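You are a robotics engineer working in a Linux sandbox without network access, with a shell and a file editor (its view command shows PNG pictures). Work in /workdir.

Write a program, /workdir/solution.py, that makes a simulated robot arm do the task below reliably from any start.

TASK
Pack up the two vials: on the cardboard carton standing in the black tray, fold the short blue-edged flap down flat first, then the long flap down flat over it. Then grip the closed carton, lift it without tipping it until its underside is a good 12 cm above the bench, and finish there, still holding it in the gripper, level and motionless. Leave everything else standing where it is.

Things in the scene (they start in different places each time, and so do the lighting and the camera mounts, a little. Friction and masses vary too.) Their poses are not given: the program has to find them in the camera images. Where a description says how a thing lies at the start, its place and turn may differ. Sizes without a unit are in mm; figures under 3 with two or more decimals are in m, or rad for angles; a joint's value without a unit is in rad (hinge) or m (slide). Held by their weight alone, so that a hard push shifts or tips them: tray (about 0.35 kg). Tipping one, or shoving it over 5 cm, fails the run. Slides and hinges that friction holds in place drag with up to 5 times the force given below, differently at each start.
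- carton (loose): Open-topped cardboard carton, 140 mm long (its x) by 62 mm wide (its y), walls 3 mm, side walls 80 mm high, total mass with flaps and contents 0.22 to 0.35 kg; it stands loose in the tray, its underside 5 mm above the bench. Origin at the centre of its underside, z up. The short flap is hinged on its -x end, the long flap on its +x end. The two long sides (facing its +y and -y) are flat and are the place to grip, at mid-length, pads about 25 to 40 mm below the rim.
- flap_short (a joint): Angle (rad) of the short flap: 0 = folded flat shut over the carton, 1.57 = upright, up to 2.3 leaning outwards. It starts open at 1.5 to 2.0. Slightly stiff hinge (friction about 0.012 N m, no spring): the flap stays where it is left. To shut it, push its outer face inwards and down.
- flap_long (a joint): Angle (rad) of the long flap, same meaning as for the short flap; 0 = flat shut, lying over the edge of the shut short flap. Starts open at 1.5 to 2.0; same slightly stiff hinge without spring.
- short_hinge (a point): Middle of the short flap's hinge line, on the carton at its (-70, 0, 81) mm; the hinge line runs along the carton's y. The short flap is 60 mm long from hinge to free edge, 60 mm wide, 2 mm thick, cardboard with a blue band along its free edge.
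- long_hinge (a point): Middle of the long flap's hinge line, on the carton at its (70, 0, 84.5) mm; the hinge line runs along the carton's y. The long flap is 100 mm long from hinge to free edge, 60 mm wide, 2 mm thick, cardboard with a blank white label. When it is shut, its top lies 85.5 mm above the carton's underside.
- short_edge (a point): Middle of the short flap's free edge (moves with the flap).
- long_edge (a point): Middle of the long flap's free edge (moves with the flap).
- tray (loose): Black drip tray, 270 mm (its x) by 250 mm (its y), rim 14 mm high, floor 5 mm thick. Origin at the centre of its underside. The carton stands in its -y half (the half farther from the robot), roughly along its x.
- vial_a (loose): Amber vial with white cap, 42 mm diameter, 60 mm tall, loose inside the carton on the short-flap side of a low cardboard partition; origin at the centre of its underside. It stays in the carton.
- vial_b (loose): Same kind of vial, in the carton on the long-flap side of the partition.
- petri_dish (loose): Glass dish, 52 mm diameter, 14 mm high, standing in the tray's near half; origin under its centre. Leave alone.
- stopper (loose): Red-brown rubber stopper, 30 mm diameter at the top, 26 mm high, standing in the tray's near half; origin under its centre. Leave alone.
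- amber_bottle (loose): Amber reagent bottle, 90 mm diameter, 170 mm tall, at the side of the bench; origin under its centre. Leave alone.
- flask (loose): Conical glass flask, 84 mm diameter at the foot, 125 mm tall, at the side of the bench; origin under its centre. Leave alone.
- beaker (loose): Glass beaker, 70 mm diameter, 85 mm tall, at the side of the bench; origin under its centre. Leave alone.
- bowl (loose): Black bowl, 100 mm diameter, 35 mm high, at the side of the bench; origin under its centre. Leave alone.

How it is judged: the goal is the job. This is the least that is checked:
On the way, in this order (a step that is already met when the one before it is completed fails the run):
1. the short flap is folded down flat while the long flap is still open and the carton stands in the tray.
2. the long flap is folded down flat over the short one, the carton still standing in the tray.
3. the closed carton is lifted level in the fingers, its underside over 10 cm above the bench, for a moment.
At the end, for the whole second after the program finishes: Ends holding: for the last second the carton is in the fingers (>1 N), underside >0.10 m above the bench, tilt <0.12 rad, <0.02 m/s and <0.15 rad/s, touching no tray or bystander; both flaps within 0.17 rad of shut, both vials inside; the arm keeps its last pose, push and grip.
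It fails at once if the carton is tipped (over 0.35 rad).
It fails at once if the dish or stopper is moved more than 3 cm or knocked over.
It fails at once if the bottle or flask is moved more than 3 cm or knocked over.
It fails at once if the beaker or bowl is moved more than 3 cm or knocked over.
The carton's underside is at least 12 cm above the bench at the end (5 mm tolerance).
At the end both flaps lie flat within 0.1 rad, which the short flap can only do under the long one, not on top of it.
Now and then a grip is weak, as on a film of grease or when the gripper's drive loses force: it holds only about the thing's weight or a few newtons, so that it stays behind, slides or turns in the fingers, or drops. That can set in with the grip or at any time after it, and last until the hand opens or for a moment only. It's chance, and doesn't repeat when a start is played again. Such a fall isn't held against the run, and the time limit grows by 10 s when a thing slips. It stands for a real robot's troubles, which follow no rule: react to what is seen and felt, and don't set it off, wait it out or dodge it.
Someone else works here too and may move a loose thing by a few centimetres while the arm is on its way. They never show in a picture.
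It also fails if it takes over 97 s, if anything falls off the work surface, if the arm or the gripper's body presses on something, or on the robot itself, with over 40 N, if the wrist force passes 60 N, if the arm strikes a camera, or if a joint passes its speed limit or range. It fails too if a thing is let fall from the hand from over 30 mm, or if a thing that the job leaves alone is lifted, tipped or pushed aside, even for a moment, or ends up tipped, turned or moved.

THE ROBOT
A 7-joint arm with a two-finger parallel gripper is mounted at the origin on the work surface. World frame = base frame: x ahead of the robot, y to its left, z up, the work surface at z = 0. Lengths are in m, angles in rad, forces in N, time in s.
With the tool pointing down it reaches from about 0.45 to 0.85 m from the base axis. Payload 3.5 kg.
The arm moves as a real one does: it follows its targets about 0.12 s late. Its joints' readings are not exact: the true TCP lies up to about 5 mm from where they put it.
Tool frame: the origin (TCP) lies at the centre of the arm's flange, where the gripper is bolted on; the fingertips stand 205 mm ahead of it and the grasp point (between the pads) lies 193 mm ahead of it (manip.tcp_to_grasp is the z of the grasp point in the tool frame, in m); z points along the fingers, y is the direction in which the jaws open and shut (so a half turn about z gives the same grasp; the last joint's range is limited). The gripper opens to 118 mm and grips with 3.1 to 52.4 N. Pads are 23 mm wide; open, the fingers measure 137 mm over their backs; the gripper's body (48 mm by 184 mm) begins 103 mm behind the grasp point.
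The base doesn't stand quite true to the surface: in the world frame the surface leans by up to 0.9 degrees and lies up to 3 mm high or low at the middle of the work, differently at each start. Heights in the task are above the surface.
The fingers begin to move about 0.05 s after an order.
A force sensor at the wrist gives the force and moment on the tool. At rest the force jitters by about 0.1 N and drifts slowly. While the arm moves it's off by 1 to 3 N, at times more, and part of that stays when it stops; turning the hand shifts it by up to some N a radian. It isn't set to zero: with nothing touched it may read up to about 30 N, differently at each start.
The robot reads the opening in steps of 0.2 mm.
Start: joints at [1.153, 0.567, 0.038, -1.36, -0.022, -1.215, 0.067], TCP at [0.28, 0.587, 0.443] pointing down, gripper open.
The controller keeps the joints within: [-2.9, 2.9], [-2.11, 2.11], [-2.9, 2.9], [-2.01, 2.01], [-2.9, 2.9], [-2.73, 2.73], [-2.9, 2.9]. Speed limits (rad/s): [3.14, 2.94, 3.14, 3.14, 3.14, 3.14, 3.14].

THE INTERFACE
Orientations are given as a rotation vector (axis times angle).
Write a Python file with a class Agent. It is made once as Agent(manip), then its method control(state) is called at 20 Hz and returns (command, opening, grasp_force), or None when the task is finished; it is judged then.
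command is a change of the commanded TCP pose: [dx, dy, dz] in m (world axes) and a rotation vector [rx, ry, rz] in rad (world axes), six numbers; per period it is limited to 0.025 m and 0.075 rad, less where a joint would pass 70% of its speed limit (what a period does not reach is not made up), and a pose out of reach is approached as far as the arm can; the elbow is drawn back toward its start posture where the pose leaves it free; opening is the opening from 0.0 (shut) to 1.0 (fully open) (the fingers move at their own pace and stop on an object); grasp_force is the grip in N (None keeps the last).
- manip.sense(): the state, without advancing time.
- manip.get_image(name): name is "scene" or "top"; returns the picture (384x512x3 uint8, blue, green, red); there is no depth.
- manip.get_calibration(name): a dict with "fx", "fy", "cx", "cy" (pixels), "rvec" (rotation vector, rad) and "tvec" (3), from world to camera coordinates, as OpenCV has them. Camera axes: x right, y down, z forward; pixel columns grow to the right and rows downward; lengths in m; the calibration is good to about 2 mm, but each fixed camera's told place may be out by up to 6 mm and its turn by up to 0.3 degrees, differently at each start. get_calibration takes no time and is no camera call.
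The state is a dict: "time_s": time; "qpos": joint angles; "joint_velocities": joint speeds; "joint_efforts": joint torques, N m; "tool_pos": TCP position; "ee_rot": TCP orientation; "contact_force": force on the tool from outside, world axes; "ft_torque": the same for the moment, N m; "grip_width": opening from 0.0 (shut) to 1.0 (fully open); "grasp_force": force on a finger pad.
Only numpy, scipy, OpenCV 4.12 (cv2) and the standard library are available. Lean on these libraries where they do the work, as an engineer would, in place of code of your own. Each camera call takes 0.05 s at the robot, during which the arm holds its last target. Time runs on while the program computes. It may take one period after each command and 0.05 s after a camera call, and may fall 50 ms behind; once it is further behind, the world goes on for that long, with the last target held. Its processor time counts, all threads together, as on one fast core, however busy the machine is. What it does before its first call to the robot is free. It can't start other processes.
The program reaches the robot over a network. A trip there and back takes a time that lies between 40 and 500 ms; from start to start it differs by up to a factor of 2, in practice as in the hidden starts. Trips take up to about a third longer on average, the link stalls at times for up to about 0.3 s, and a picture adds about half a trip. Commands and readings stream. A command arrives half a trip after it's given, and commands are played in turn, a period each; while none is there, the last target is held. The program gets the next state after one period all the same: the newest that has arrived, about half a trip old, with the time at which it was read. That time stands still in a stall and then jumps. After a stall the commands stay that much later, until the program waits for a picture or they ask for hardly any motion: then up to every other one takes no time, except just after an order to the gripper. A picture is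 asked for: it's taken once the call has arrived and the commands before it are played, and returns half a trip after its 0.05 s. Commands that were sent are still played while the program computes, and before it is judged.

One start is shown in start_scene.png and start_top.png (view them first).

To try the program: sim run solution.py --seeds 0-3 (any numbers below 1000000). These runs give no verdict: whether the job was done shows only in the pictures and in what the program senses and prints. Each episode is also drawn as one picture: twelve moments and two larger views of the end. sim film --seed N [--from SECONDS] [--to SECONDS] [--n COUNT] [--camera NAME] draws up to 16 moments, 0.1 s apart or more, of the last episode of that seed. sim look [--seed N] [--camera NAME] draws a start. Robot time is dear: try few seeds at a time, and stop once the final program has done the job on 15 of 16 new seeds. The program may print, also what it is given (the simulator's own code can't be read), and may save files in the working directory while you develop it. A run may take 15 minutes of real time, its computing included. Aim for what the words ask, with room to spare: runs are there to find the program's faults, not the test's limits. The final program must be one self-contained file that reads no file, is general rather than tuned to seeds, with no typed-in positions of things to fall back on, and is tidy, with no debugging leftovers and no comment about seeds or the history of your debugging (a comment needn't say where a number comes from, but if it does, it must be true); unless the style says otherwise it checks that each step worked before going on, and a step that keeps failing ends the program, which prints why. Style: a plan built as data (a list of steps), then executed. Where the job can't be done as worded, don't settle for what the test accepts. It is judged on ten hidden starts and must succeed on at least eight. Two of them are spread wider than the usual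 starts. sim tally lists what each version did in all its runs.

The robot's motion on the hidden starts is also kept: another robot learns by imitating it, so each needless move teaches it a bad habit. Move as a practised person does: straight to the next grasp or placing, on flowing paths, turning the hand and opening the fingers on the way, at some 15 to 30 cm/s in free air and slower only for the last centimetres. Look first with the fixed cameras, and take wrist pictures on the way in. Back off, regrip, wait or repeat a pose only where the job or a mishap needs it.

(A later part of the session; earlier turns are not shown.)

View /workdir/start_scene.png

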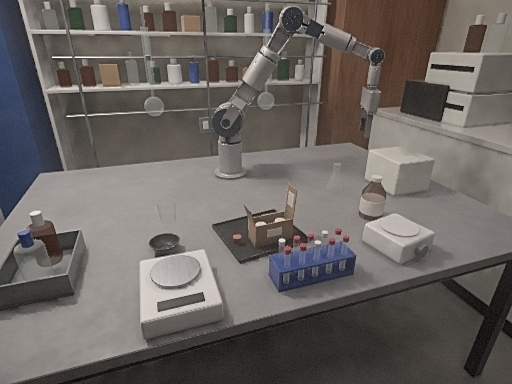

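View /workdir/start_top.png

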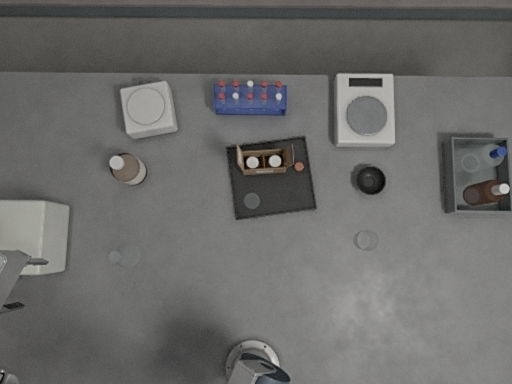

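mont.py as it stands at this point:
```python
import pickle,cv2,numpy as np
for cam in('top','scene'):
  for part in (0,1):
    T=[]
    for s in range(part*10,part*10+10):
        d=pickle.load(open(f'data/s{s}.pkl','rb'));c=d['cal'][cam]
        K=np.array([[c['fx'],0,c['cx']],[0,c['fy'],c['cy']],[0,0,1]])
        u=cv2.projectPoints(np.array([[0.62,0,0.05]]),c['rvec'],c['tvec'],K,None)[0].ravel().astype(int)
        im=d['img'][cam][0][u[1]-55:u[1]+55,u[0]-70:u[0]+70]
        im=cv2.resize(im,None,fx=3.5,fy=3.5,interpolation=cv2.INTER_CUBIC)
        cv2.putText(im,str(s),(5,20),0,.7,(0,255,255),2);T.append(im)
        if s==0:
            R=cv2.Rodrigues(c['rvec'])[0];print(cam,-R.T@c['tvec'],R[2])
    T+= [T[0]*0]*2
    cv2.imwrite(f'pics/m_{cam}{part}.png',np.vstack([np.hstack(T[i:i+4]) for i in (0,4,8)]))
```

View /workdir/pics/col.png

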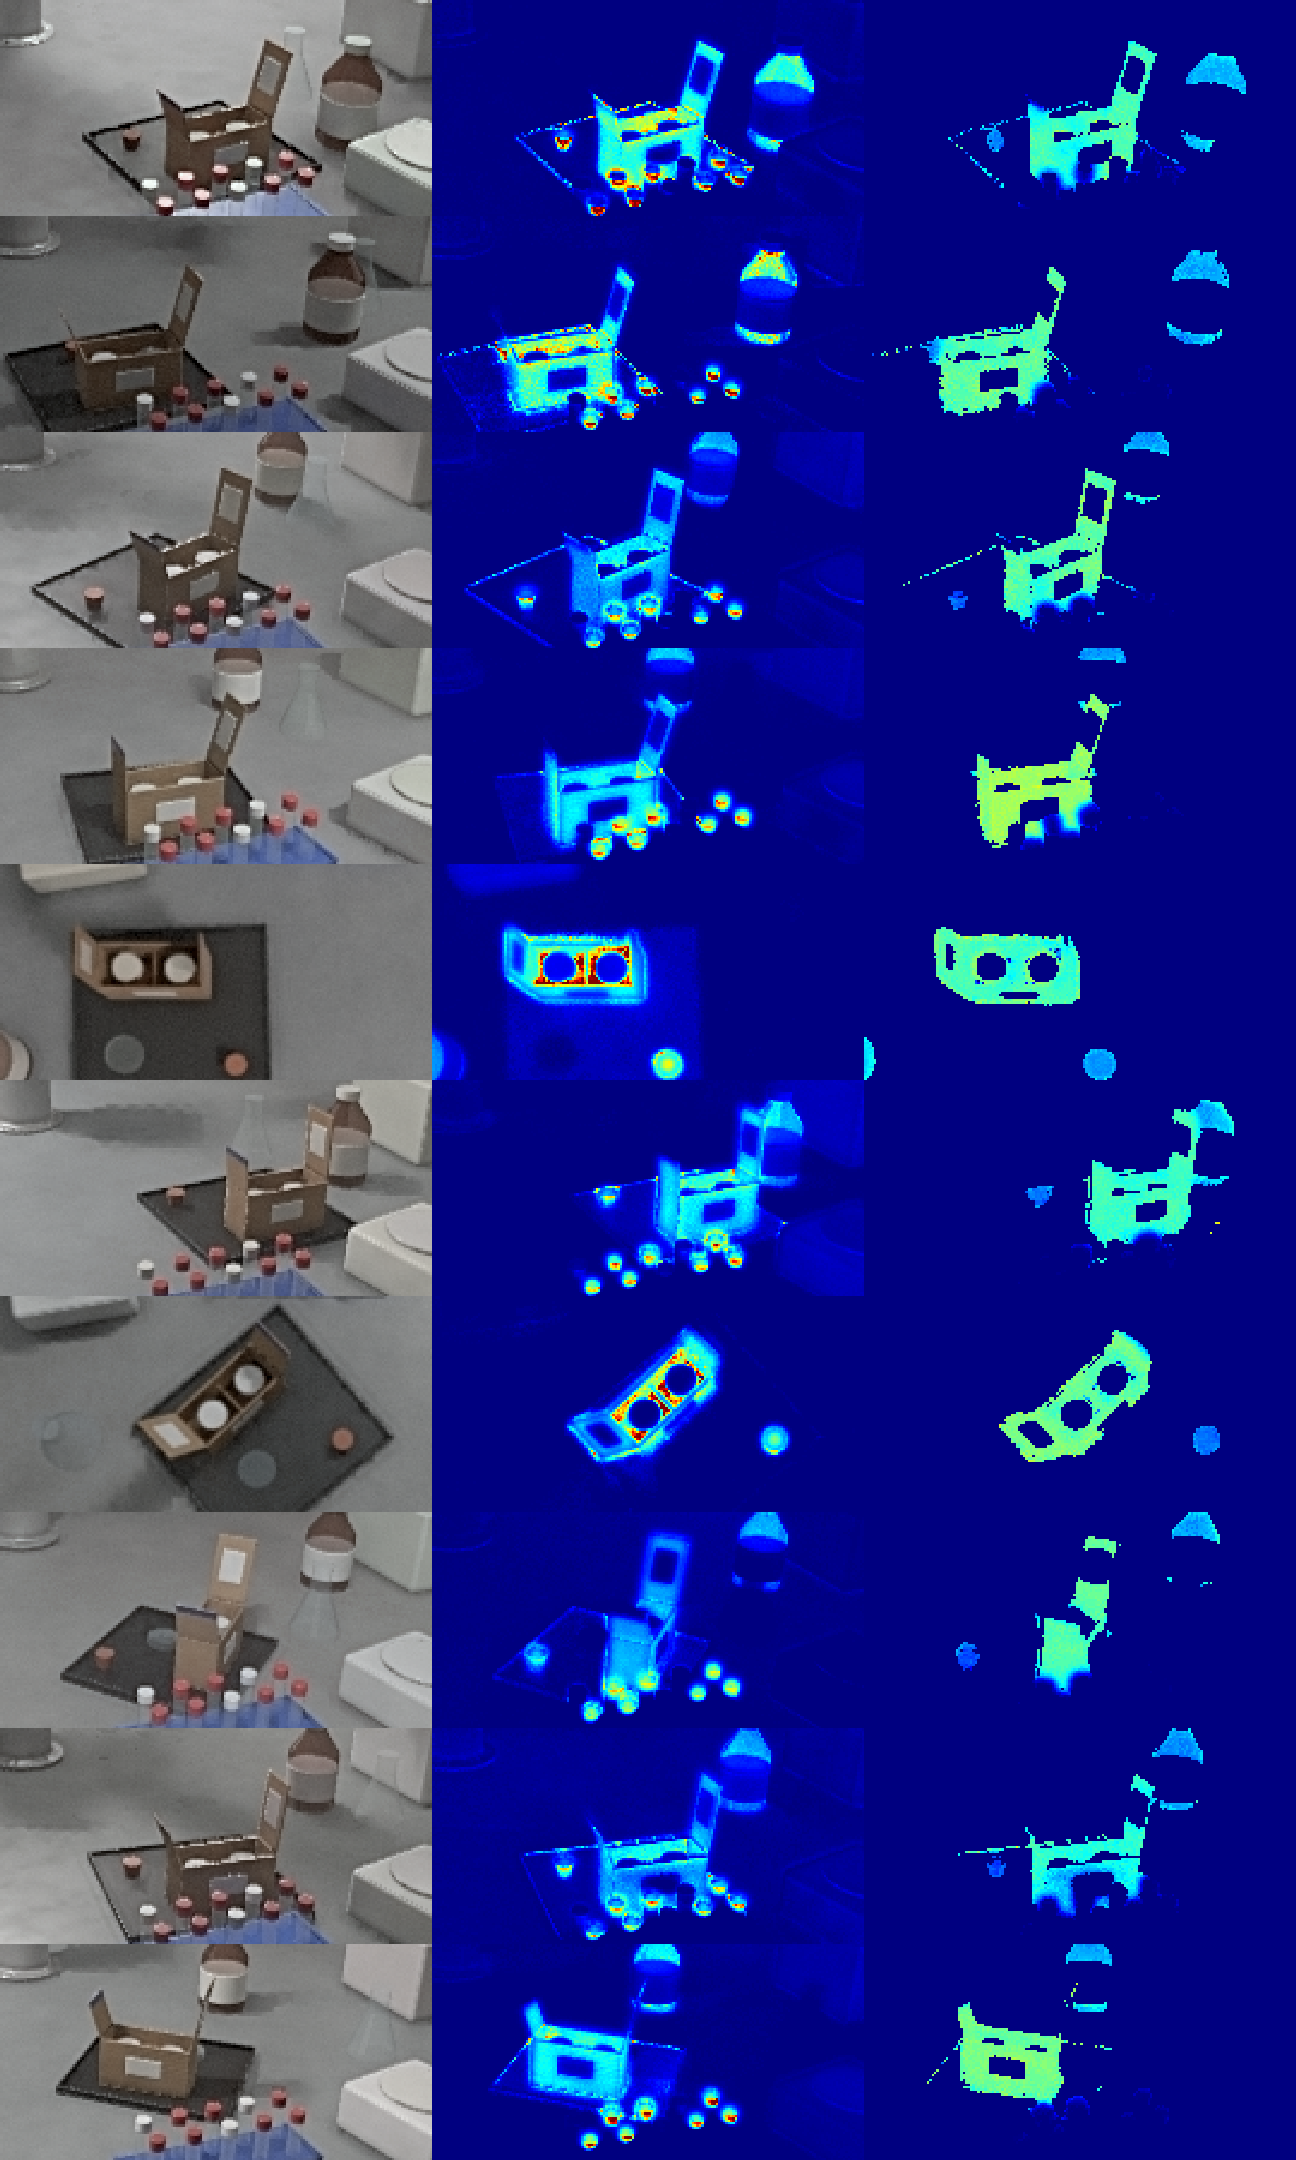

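```bash
cd /workdir; cat > vis.py <<'E'
import cv2
import numpy as np
from scipy.spatial.transform import Rotation

cv2.setNumThreads(1)

# Carton, in its own frame (m).
HALF_X, HALF_Y, RIM, WALL = 0.070, 0.031, 0.080, 0.003
FLOOR = 0.005
FLAP_HALF_Y = 0.030
HINGE = {"short": (-0.070, 0.081), "long": (0.070, 0.0845)}
LENGTH = {"short": 0.060, "long": 0.100}
INWARD = {"short": 1.0, "long": -1.0}
P=dict(lx=.028,lz0=.028,lz1=.058,f0=.03,f1=.08,fy=.019,band=.008,capx=.034,capz=.063,blur=1.2)

X, Y, Z, YAW, SHORT, LONG = range(6)
ANGLE = {"short": SHORT, "long": LONG}


def flap_point(flap, angle, radius, y=0.0):
    x, z = HINGE[flap]
    return np.array([x + INWARD[flap] * radius * np.cos(angle), y, z + radius * np.sin(angle)])


def yaw_matrix(yaw):
    c, s = np.cos(yaw), np.sin(yaw)
    return np.array([[c, -s, 0.0], [s, c, 0.0], [0.0, 0.0, 1.0]])


def to_world(pose, points):
    return np.asarray(points) @ yaw_matrix(pose[YAW]).T + pose[:3]


def carton_faces(pose, eye):
    """Polygons of the carton as (paint, corners), back to front as seen from eye. Paint 0 is colourless."""
    eye = yaw_matrix(pose[YAW]).T @ (eye - pose[:3])
    sx, sy = np.sign(eye[0]) or 1.0, np.sign(eye[1]) or 1.0

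    def level(hx, hy, z):
        return [(-hx, -hy, z), (hx, -hy, z), (hx, hy, z), (-hx, hy, z)]

    def side(hx, y, z0, z1):
        return [(-hx, y, z0), (hx, y, z0), (hx, y, z1), (-hx, y, z1)]

    def strip(flap, r0, r1, hy):
        a = pose[ANGLE[flap]]
        return [flap_point(flap, a, r, y) for r, y in ((r0, -hy), (r1, -hy), (r1, hy), (r0, hy))]

    ix, iy = HALF_X - WALL, HALF_Y - WALL
    faces = [(1, level(HALF_X, HALF_Y, RIM)), (2, level(ix, iy, RIM))]
    faces += [(0, CAP + (x, 0.0, P['capz'])) for x in (-P['capx'], P['capx'])]
    faces.append((1, [(-HALF_X, sy * iy, RIM), (HALF_X, sy * iy, RIM), (HALF_X, sy * HALF_Y, RIM), (-HALF_X, sy * HALF_Y, RIM)]))
    if abs(eye[1]) > HALF_Y:
        faces += [(3, side(HALF_X, sy * HALF_Y, 0.0, RIM)), (0, side(P['lx'], sy * HALF_Y, P['lz0'], P['lz1']))]
    if abs(eye[0]) > HALF_X:
        faces.append((4, [(sx * HALF_X, y, z) for y, z in ((-HALF_Y, 0), (HALF_Y, 0), (HALF_Y, RIM), (-HALF_Y, RIM))]))
    edge = LENGTH["short"]
    short = [(5, strip("short", 0.0, edge, FLAP_HALF_Y)), (7, strip("short", edge - P['band'], edge, FLAP_HALF_Y))]
    long = [(6, strip("long", 0.0, LENGTH["long"], FLAP_HALF_Y)), (0, strip("long", P['f0'], P['f1'], P['fy']))]
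    return faces + (long + short if sx < 0 and pose[SHORT] > 0.6 else short + long)


CAP = 0.021 * np.array([(np.cos(a), np.sin(a), 0.0) for a in np.arange(12) * np.pi / 6])
PAINTS = 7
TYPICAL = np.array([1.0, 0.8, 1.0, 1.0, 1.0, 1.0, -0.5])


class View:
    """One picture, reduced to its warmth (red minus blue): zero on all that is grey, black or white."""
    FINE = 4

    def __init__(self, image, cal):
        self.rot = cv2.Rodrigues(np.asarray(cal["rvec"], float))[0]
        self.shift = np.asarray(cal["tvec"], float)
        self.eye = -self.rot.T @ self.shift
        self.focal = np.array([cal["fx"], cal["fy"]])
        self.centre = np.array([cal["cx"], cal["cy"]])
        self.image = image
        pixels = image.astype(np.float32)
        bench = pixels[160:280:3, 100:400:3].reshape(-1, 3)
        tint = np.median(bench / (bench.mean(axis=1, keepdims=True) + 1.0), axis=0)
        blue, green, red = cv2.split(pixels / (tint / tint.mean()))
        self.warmth = red - blue
        yellow = green - blue
        self.cardboard = (self.warmth > 10) & (yellow > 0.34 * self.warmth) & (yellow < 0.8 * self.warmth)
        foreign = ((self.warmth > 8) & (yellow < 0.3 * self.warmth)) | (self.warmth < -20)
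        self.usable = 1.0 - cv2.dilate(foreign.astype(np.float32), np.ones((3, 3)))

    def project(self, points):
        cam = np.asarray(points) @ self.rot.T + self.shift
        return cam[..., :2] / cam[..., 2:] * self.focal + self.centre

    def on_plane(self, pixels, z):
        rays = np.c_[(np.asarray(pixels) - self.centre) / self.focal, np.ones(len(pixels))] @ self.rot
        return self.eye + rays * ((z - self.eye[2]) / rays[:, 2:])

    def focus(self, pose, margin=8):
        """Limit the comparison to the part of the picture where the carton can be."""
        box = [(x, y, z) for x in (-0.10, 0.12) for y in (-HALF_Y, HALF_Y) for z in (0.0, 0.19)]
        uv = self.project(to_world(pose, box))
        size = self.warmth.shape[::-1]
        self.lo = np.clip(uv.min(axis=0).astype(int) - margin, 0, np.subtract(size, 8))
        hi = np.clip(uv.max(axis=0).astype(int) + margin, self.lo + 8, size)
        window = np.s_[self.lo[1]:hi[1], self.lo[0]:hi[0]]
        self.seen, self.weight = self.warmth[window], self.usable[window].copy()
        self.level = np.median(self.seen[self.cardboard[window]]) if self.cardboard[window].any() else 20.0
        self.paint = TYPICAL * self.level

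    def labels(self, pose):
        faces = carton_faces(pose, self.eye)
        uv = self.project(to_world(pose, np.concatenate([corners for _, corners in faces])))
        uv = np.rint(((uv - self.lo + 0.5) * self.FINE - 0.5) * 16).astype(np.int32)
        canvas = np.zeros(np.multiply(self.seen.shape, self.FINE), np.uint8)
        start = 0
        for paint, corners in faces:
            cv2.fillConvexPoly(canvas, uv[start:start + len(corners)], paint, shift=4)
            start += len(corners)
        return canvas

    def soften(self, canvas):
        small = cv2.resize(canvas, self.seen.shape[::-1], interpolation=cv2.INTER_AREA)
        return cv2.GaussianBlur(small.astype(np.float32), (0, 0), P['blur'])

    def draw(self, pose):
        table = np.full(256, 64, np.uint8)
        table[1:PAINTS + 1] = np.clip(64 + 64 * self.paint / self.level, 0, 255).round()
        return (self.soften(cv2.LUT(self.labels(pose), table)) - 64) * (self.level / 64)

    def match_paint(self, pose):
        """Find each face's shade under this light, drawn towards the typical one."""
        canvas = self.labels(pose)
        layers = np.stack([(self.soften(cv2.compare(canvas, k + 1, cv2.CMP_EQ)) * self.weight).ravel() / 255
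                           for k in range(PAINTS)]).astype(float)
        typical, pull = TYPICAL * self.level, 8.0
        paint = np.linalg.solve(layers @ layers.T + pull * np.eye(PAINTS),
                                layers @ (self.seen * self.weight).ravel() + pull * typical)
        self.paint = np.clip(paint / typical, 0.5, 1.8) * typical

    def error(self, pose):
        return ((self.draw(pose) - self.seen) * self.weight).ravel() / self.level


SOFT = 0.35
NUDGE = np.array([0.002, 0.002, 0.002, 0.03, 0.04, 0.03])


def cost(error):
    return float(np.log1p((error / SOFT) ** 2).sum())


def refine(views, poses, free, rounds):
    """Gauss-Newton on a robust cost. Each camera has its own x and y, as its calibration is a little out."""
    poses = np.array(poses, float)
    n = len(views)
    slots = [(k, [i]) for k in free if k in (X, Y, Z) for i in range(n)] + [(k, list(range(n))) for k in free if k not in (X, Y, Z)]
    for it in range(rounds):
        normal, slope = 0.3 * np.eye(len(slots)), np.zeros(len(slots))
        for i, view in enumerate(views):
            if it % 2:
                view.match_paint(poses[i])
            error = view.error(poses[i])
            rows = np.zeros((len(slots), error.size), np.float32)
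            for j, (k, users) in enumerate(slots):
                if i in users:
                    d = np.eye(6)[k] * NUDGE[k]
                    rows[j] = (view.error(poses[i] + d) - view.error(poses[i] - d)) / 2
            weighted = rows / (1 + (error / SOFT) ** 2)
            normal += weighted @ rows.T
            slope += weighted @ error
        step = np.clip(-1.3 * np.linalg.solve(normal, slope), -4, 4)
        for (k, users), s in zip(slots, step):
            poses[users, k] += s * NUDGE[k]
        if it and np.abs(step).max() < 0.15:
            break
    return poses


def sweep(views, poses, k, values):
    """Set one shared pose entry to the value that fits best."""
    poses = np.array(poses, float)
    costs = []
    for value in values:
        poses[:, k] = value
        costs.append(sum(cost(v.error(p)) for v, p in zip(views, poses)))
    poses[:, k] = values[int(np.argmin(costs))]
    return poses


def rough_pose(top):
    mask = cv2.morphologyEx(top.cardboard.astype(np.uint8), cv2.MORPH_CLOSE, np.ones((3, 3)))
    outlines = cv2.findContours(mask, cv2.RETR_EXTERNAL, cv2.CHAIN_APPROX_NONE)[0]
    best=None
    for outline in sorted(outlines, key=cv2.contourArea, reverse=True)[:4]:
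        flat = top.on_plane(outline[:, 0], RIM)[:, :2].astype(np.float32)
        centre, (w, h), deg = cv2.minAreaRect(flat)
        if 0.11 < max(w, h) < 0.30 and 0.04 < min(w, h) < 0.15:
            return np.array([*centre, FLOOR, np.radians(deg + (90 if h > w else 0)), 1.75, 1.75])


def survey(top, scene):
    rough = rough_pose(top)
    tries = []
    for turn in (0.0, np.pi):
        pose = rough + np.eye(6)[YAW] * turn
        pose[:3] = to_world(pose, (-0.008, 0, 0))
        top.focus(rough);scene.focus(pose)
        pose = refine([top], [pose], (X, Y, YAW, SHORT, LONG), 4)[0]
        tries.append((cost(top.error(pose))+cost(scene.error(pose))-cost((scene.seen*scene.weight)/scene.level), pose))
    print([round(t[0]) for t in tries],end=' ')
    pose = min(tries, key=lambda t: t[0])[1]
    views = [top, scene]
    for v in views: v.focus(pose)
    poses = refine(views, [pose, pose], (X, Y, YAW), 3)
    for k in (SHORT, LONG):
        poses = sweep(views, poses, k, np.arange(1.2, 2.31, 0.1))
    return refine(views, poses, (X, Y, YAW, SHORT, LONG), 6)
E
cat > tv.py <<'E'
import pickle,time,sys
from vis import *
np.set_printoptions(precision=3,suppress=True,linewidth=200)
def overlay(v,p,f=4):
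    h,w=v.seen.shape
    im=cv2.resize(v.image[v.lo[1]:v.lo[1]+h,v.lo[0]:v.lo[0]+w],None,fx=f,fy=f,interpolation=cv2.INTER_CUBIC)
    im=cv2.convertScaleAbs(im,alpha=1.4)
    L=v.labels(p); e=(L!=np.roll(L,1,0))|(L!=np.roll(L,1,1)); im[e]=(0,255,0)
    out=np.zeros((340,400,3),np.uint8); im=im[:340,:400]; out[:im.shape[0],:im.shape[1]]=im
    return out
if __name__=='__main__':
  T=[];res={}
  for s in range(20):
    d=pickle.load(open(f'data/s{s}.pkl','rb'));t=time.process_time()
    V=[View(d['img'][c][0],d['cal'][c]) for c in('top','scene')]
    p=survey(*V);res[s]=p
    print(s,p[0],(p[1]-p[0])[:2]*1000,[round(cost(v.error(q))) for v,q in zip(V,p)],round(time.process_time()-t,2))
    T+=[overlay(v,q) for v,q in zip(V,p)]
  pickle.dump(res,open('fits.pkl','wb'))
  for k in (0,1): cv2.imwrite(f'pics/ov{k}.png',np.vstack([np.hstack(T[i:i+4]) for i in range(20*k,20*k+20,4)]))
E
OMP_NUM_THREADS=1 python3 tv.py
```

View /workdir/pics/ov0.png

```text
[-934, -251] 0 [ 0.616 -0.1    0.005  1.14   1.953  1.793] [-25.919   5.162] [567, 425] 0.17
[-1176, 505] 1 [0.669 0.131 0.005 1.68  1.881 1.806] [ 14.803 -15.748] [588, 394] 0.13
[-1513, -451] 2 [ 0.664 -0.01   0.005  1.477  2.003  1.817] [-7.869 -0.216] [668, 466] 0.11
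[2934, 2852] 3 [0.436 0.737 0.005 3.213 1.675 1.831] [-3.362  4.192] [3272, 3062] 0.12
[2939, 2964] 4 [0.418 0.729 0.005 0.136 1.448 1.712] [-3.482  1.169] [3902, 5065] 0.12
[-1622, -1183] 5 [0.659 0.04  0.005 1.505 1.82  1.612] [-0.924 -1.463] [673, 558] 0.11
[-1636, -908] 6 [0.663 0.08  0.005 1.888 1.919 1.757] [0.487 0.714] [714, 880] 0.12
[-775, 1426] 7 [0.676 0.036 0.005 1.486 1.752 1.851] [-12.111   8.635] [1126, 567] 0.13
[-1123, -857] 8 [0.628 0.24  0.005 1.598 1.68  1.568] [17.419 -6.22 ] [869, 1616] 0.14
[-2040, -1800] 9 [ 0.638 -0.099  0.005  1.529  1.798  1.628] [-6.92  -2.097] [332, 399] 0.1
[-1457, -1415] 10 [ 0.646 -0.106  0.005  1.484  1.876  1.656] [1.561 3.426] [758, 720] 0.13
[-1820, -1000] 11 [0.533 0.085 0.005 1.49  1.913 1.726] [ 7.692 -7.803] [335, 477] 0.12
[-1474, -1343] 12 [0.622 0.094 0.005 1.289 1.856 1.587] [ 5.705 -5.444] [473, 500] 0.12
[-1237, -102] 13 [0.65  0.055 0.005 1.409 1.998 1.776] [-5.266 -5.772] [585, 357] 0.11
[-1162, 408] 14 [0.637 0.134 0.005 2.372 1.823 2.005] [ 1.361 -4.977] [646, 335] 0.09
[-1943, -1277] 15 [0.601 0.054 0.005 1.494 1.64  1.678] [ 3.17  -5.845] [265, 227] 0.09
[-1385, -1330] 16 [ 0.622 -0.08   0.005  1.153  1.907  1.643] [ 5.271 10.421] [267, 315] 0.08
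[-979, 437] 17 [ 0.638 -0.09   0.005  1.247  1.768  1.833] [ 8.093 -7.839] [1048, 432] 0.09
[-435, 145] 18 [0.683 0.117 0.005 1.504 1.939 1.666] [0.073 1.129] [506, 385] 0.09
[-1064, 78] 19 [0.575 0.062 0.005 0.909 1.915 1.784] [-13.341  -1.381] [689, 623] 0.09
```

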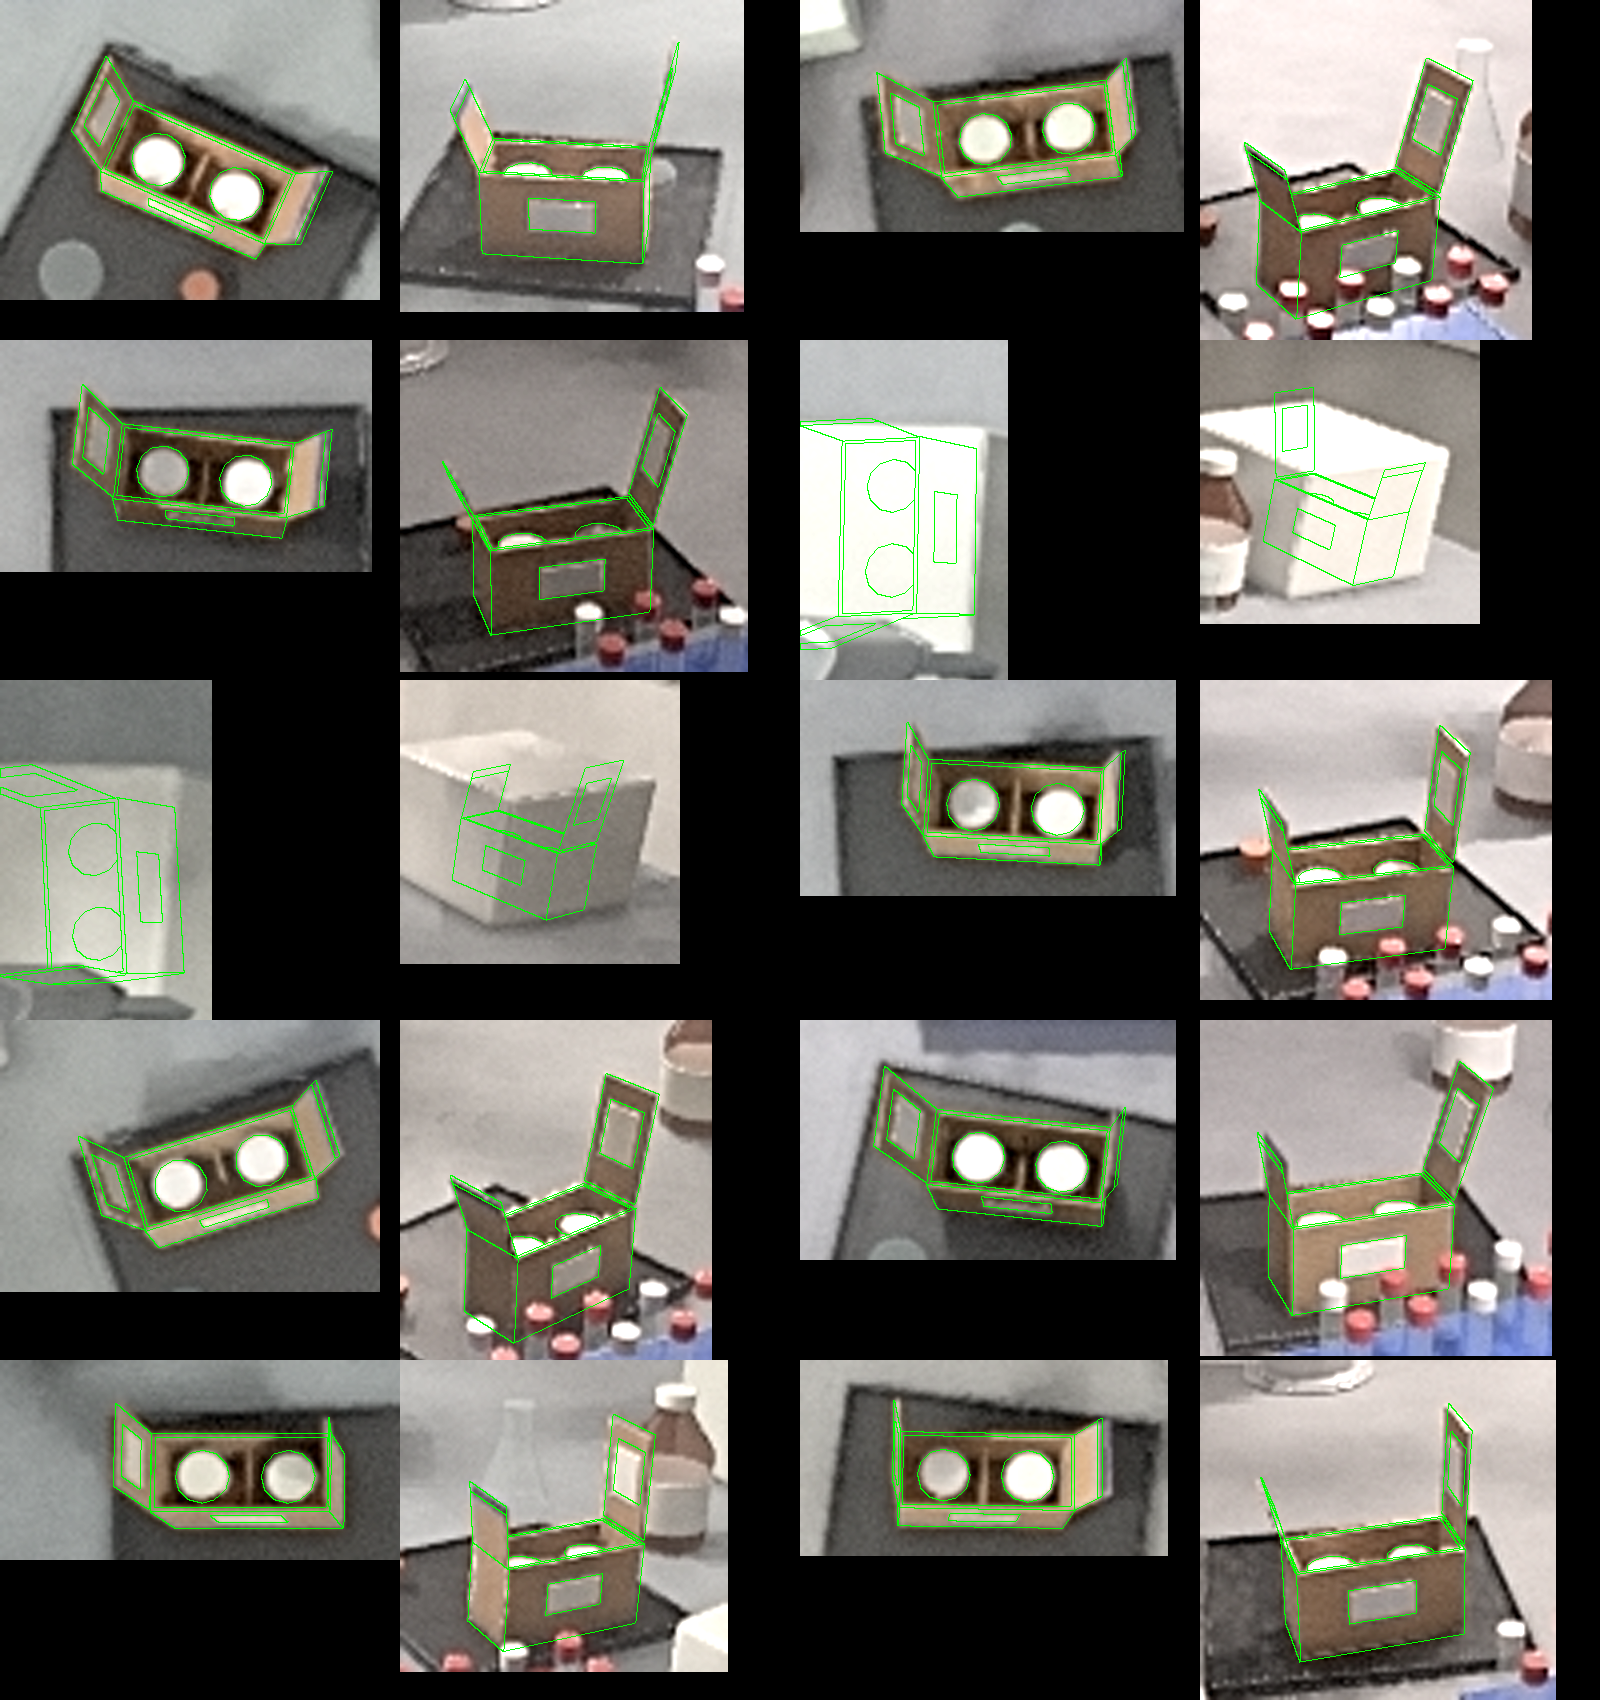

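```bash
cd /workdir; sed -i 's/self.cardboard = (self.warmth > 10) &/self.cardboard = (self.warmth > 8 + 0.08 * red) \&/' vis.py; OMP_NUM_THREADS=1 python3 tv.py | cut -c1-110; cat > tune.py <<'E'
from tv import *
import vis
res=pickle.load(open('fits.pkl','rb'));A=[]
for s in range(20):
    d=pickle.load(open(f'data/s{s}.pkl','rb'))
    V=[View(d['img'][c][0],d['cal'][c]) for c in('top','scene')]
    for v in V:v.focus(res[s][0]); 
    A.append([V,res[s]])
def tot():
    c=np.zeros(2)
    for V,p in A:
        for i,(v,q) in enumerate(zip(V,p)): v.match_paint(q); c[i]+=cost(v.error(q))
    return c
for it in range(3):
    for k in P:
        st=.1 if k=='blur' else .001;b=P[k];r=[]
        for j in range(-3,4): P[k]=b+j*st; r.append(tot().sum())
        P[k]=round(b+(np.argmin(r)-3)*st,4)
    for a in A:a[1]=refine(a[0],a[1],(X,Y,YAW,SHORT,LONG),6)
    print(P,tot())
for i in(0,1):print(np.median([a[0][i].paint/a[0][i].level for a in A],0))
E
OMP_NUM_THREADS=1 python3 tune.py
```

```text
[-918, -224] 0 [ 0.616 -0.1    0.005  1.139  1.943  1.792] [-25.545   4.837] [539, 385] 0.17
[-1215, 414] 1 [0.669 0.131 0.005 1.68  1.88  1.807] [ 14.838 -15.786] [535, 374] 0.14
[-1544, -592] 2 [ 0.664 -0.01   0.005  1.475  1.999  1.815] [-7.665 -0.31 ] [611, 430] 0.12
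[-1665, -1338] 3 [ 0.637 -0.021  0.005  1.742  1.962  1.615] [ 2.98  -2.415] [663, 567] 0.17
[-1106, -701] 4 [0.584 0.112 0.005 1.337 1.737 1.66 ] [-13.576   6.186] [531, 427] 0.13
[-1701, -1282] 5 [0.659 0.04  0.005 1.505 1.818 1.612] [-0.97  -1.499] [599, 474] 0.12
[-1676, -943] 6 [0.663 0.079 0.005 1.887 1.92  1.755] [0.546 0.783] [631, 795] 0.12
[-905, 1160] 7 [0.675 0.036 0.005 1.486 1.73  1.851] [-11.749   8.765] [979, 455] 0.14
[-1258, -979] 8 [0.627 0.24  0.005 1.597 1.67  1.566] [17.38  -6.318] [774, 1317] 0.15
[-2059, -1814] 9 [ 0.638 -0.099  0.005  1.527  1.802  1.625] [-6.868 -2.085] [300, 354] 0.11
[-1497, -1432] 10 [ 0.646 -0.106  0.005  1.483  1.873  1.654] [1.642 3.504] [646, 589] 0.17
[-1795, -930] 11 [0.533 0.084 0.005 1.489 1.908 1.727] [ 7.491 -7.621] [318, 398] 0.12
[-1508, -1387] 12 [0.622 0.094 0.005 1.288 1.853 1.586] [ 5.892 -5.666] [440, 431] 0.14
[-1270, -260] 13 [0.65  0.055 0.005 1.41  1.999 1.777] [-5.401 -5.503] [537, 321] 0.13
[-1203, 332] 14 [0.637 0.134 0.005 2.372 1.819 2.006] [ 1.279 -4.935] [594, 285] 0.14
[-1897, -1180] 15 [0.601 0.054 0.005 1.495 1.64  1.679] [ 3.262 -5.817] [253, 210] 0.14
[-1393, -1383] 16 [ 0.622 -0.08   0.005  1.154  1.906  1.644] [ 5.337 10.439] [261, 300] 0.14
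[-1143, 198] 17 [ 0.638 -0.09   0.005  1.247  1.757  1.831] [ 8.184 -7.583] [886, 379] 0.16
[-465, 70] 18 [0.683 0.117 0.005 1.504 1.943 1.665] [0.034 1.207] [471, 351] 0.15
[-1011, 169] 19 [0.575 0.062 0.005 0.909 1.911 1.782] [-12.842  -1.509] [616, 544] 0.14
{'lx': np.float64(0.025), 'lz0': np.float64(0.029), 'lz1': np.float64(0.055), 'f0': np.float64(0.029), 'f1': np.float64(0.077), 'fy': np.float64(0.016), 'band': np.float64(0.009), 'capx': np.float64(0.035), 'capz': np.float64(0.061), 'blur': np.float64(1.5)} [9094.398 7724.157]
{'lx': np.float64(0.026), 'lz0': np.float64(0.028), 'lz1': np.float64(0.054), 'f0': np.float64(0.027), 'f1': np.float64(0.074), 'fy': np.float64(0.016), 'band': np.float64(0.01), 'capx': np.float64(0.035), 'capz': np.float64(0.061), 'blur': np.float64(1.8)} [7776.137 7089.736]
{'lx': np.float64(0.027), 'lz0': np.float64(0.027), 'lz1': np.float64(0.054), 'f0': np.float64(0.026), 'f1': np.float64(0.072), 'fy': np.float64(0.016), 'band': np.float64(0.011), 'capx': np.float64(0.035), 'capz': np.float64(0.062), 'blur': np.float64(2.1)} [7068.957 6935.558]
[ 1.5    1.25   1.48   1.009  1.215  1.376 -0.451]
[ 1.073  1.281  1.056  1.069  1.098  1.266 -0.464]
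```

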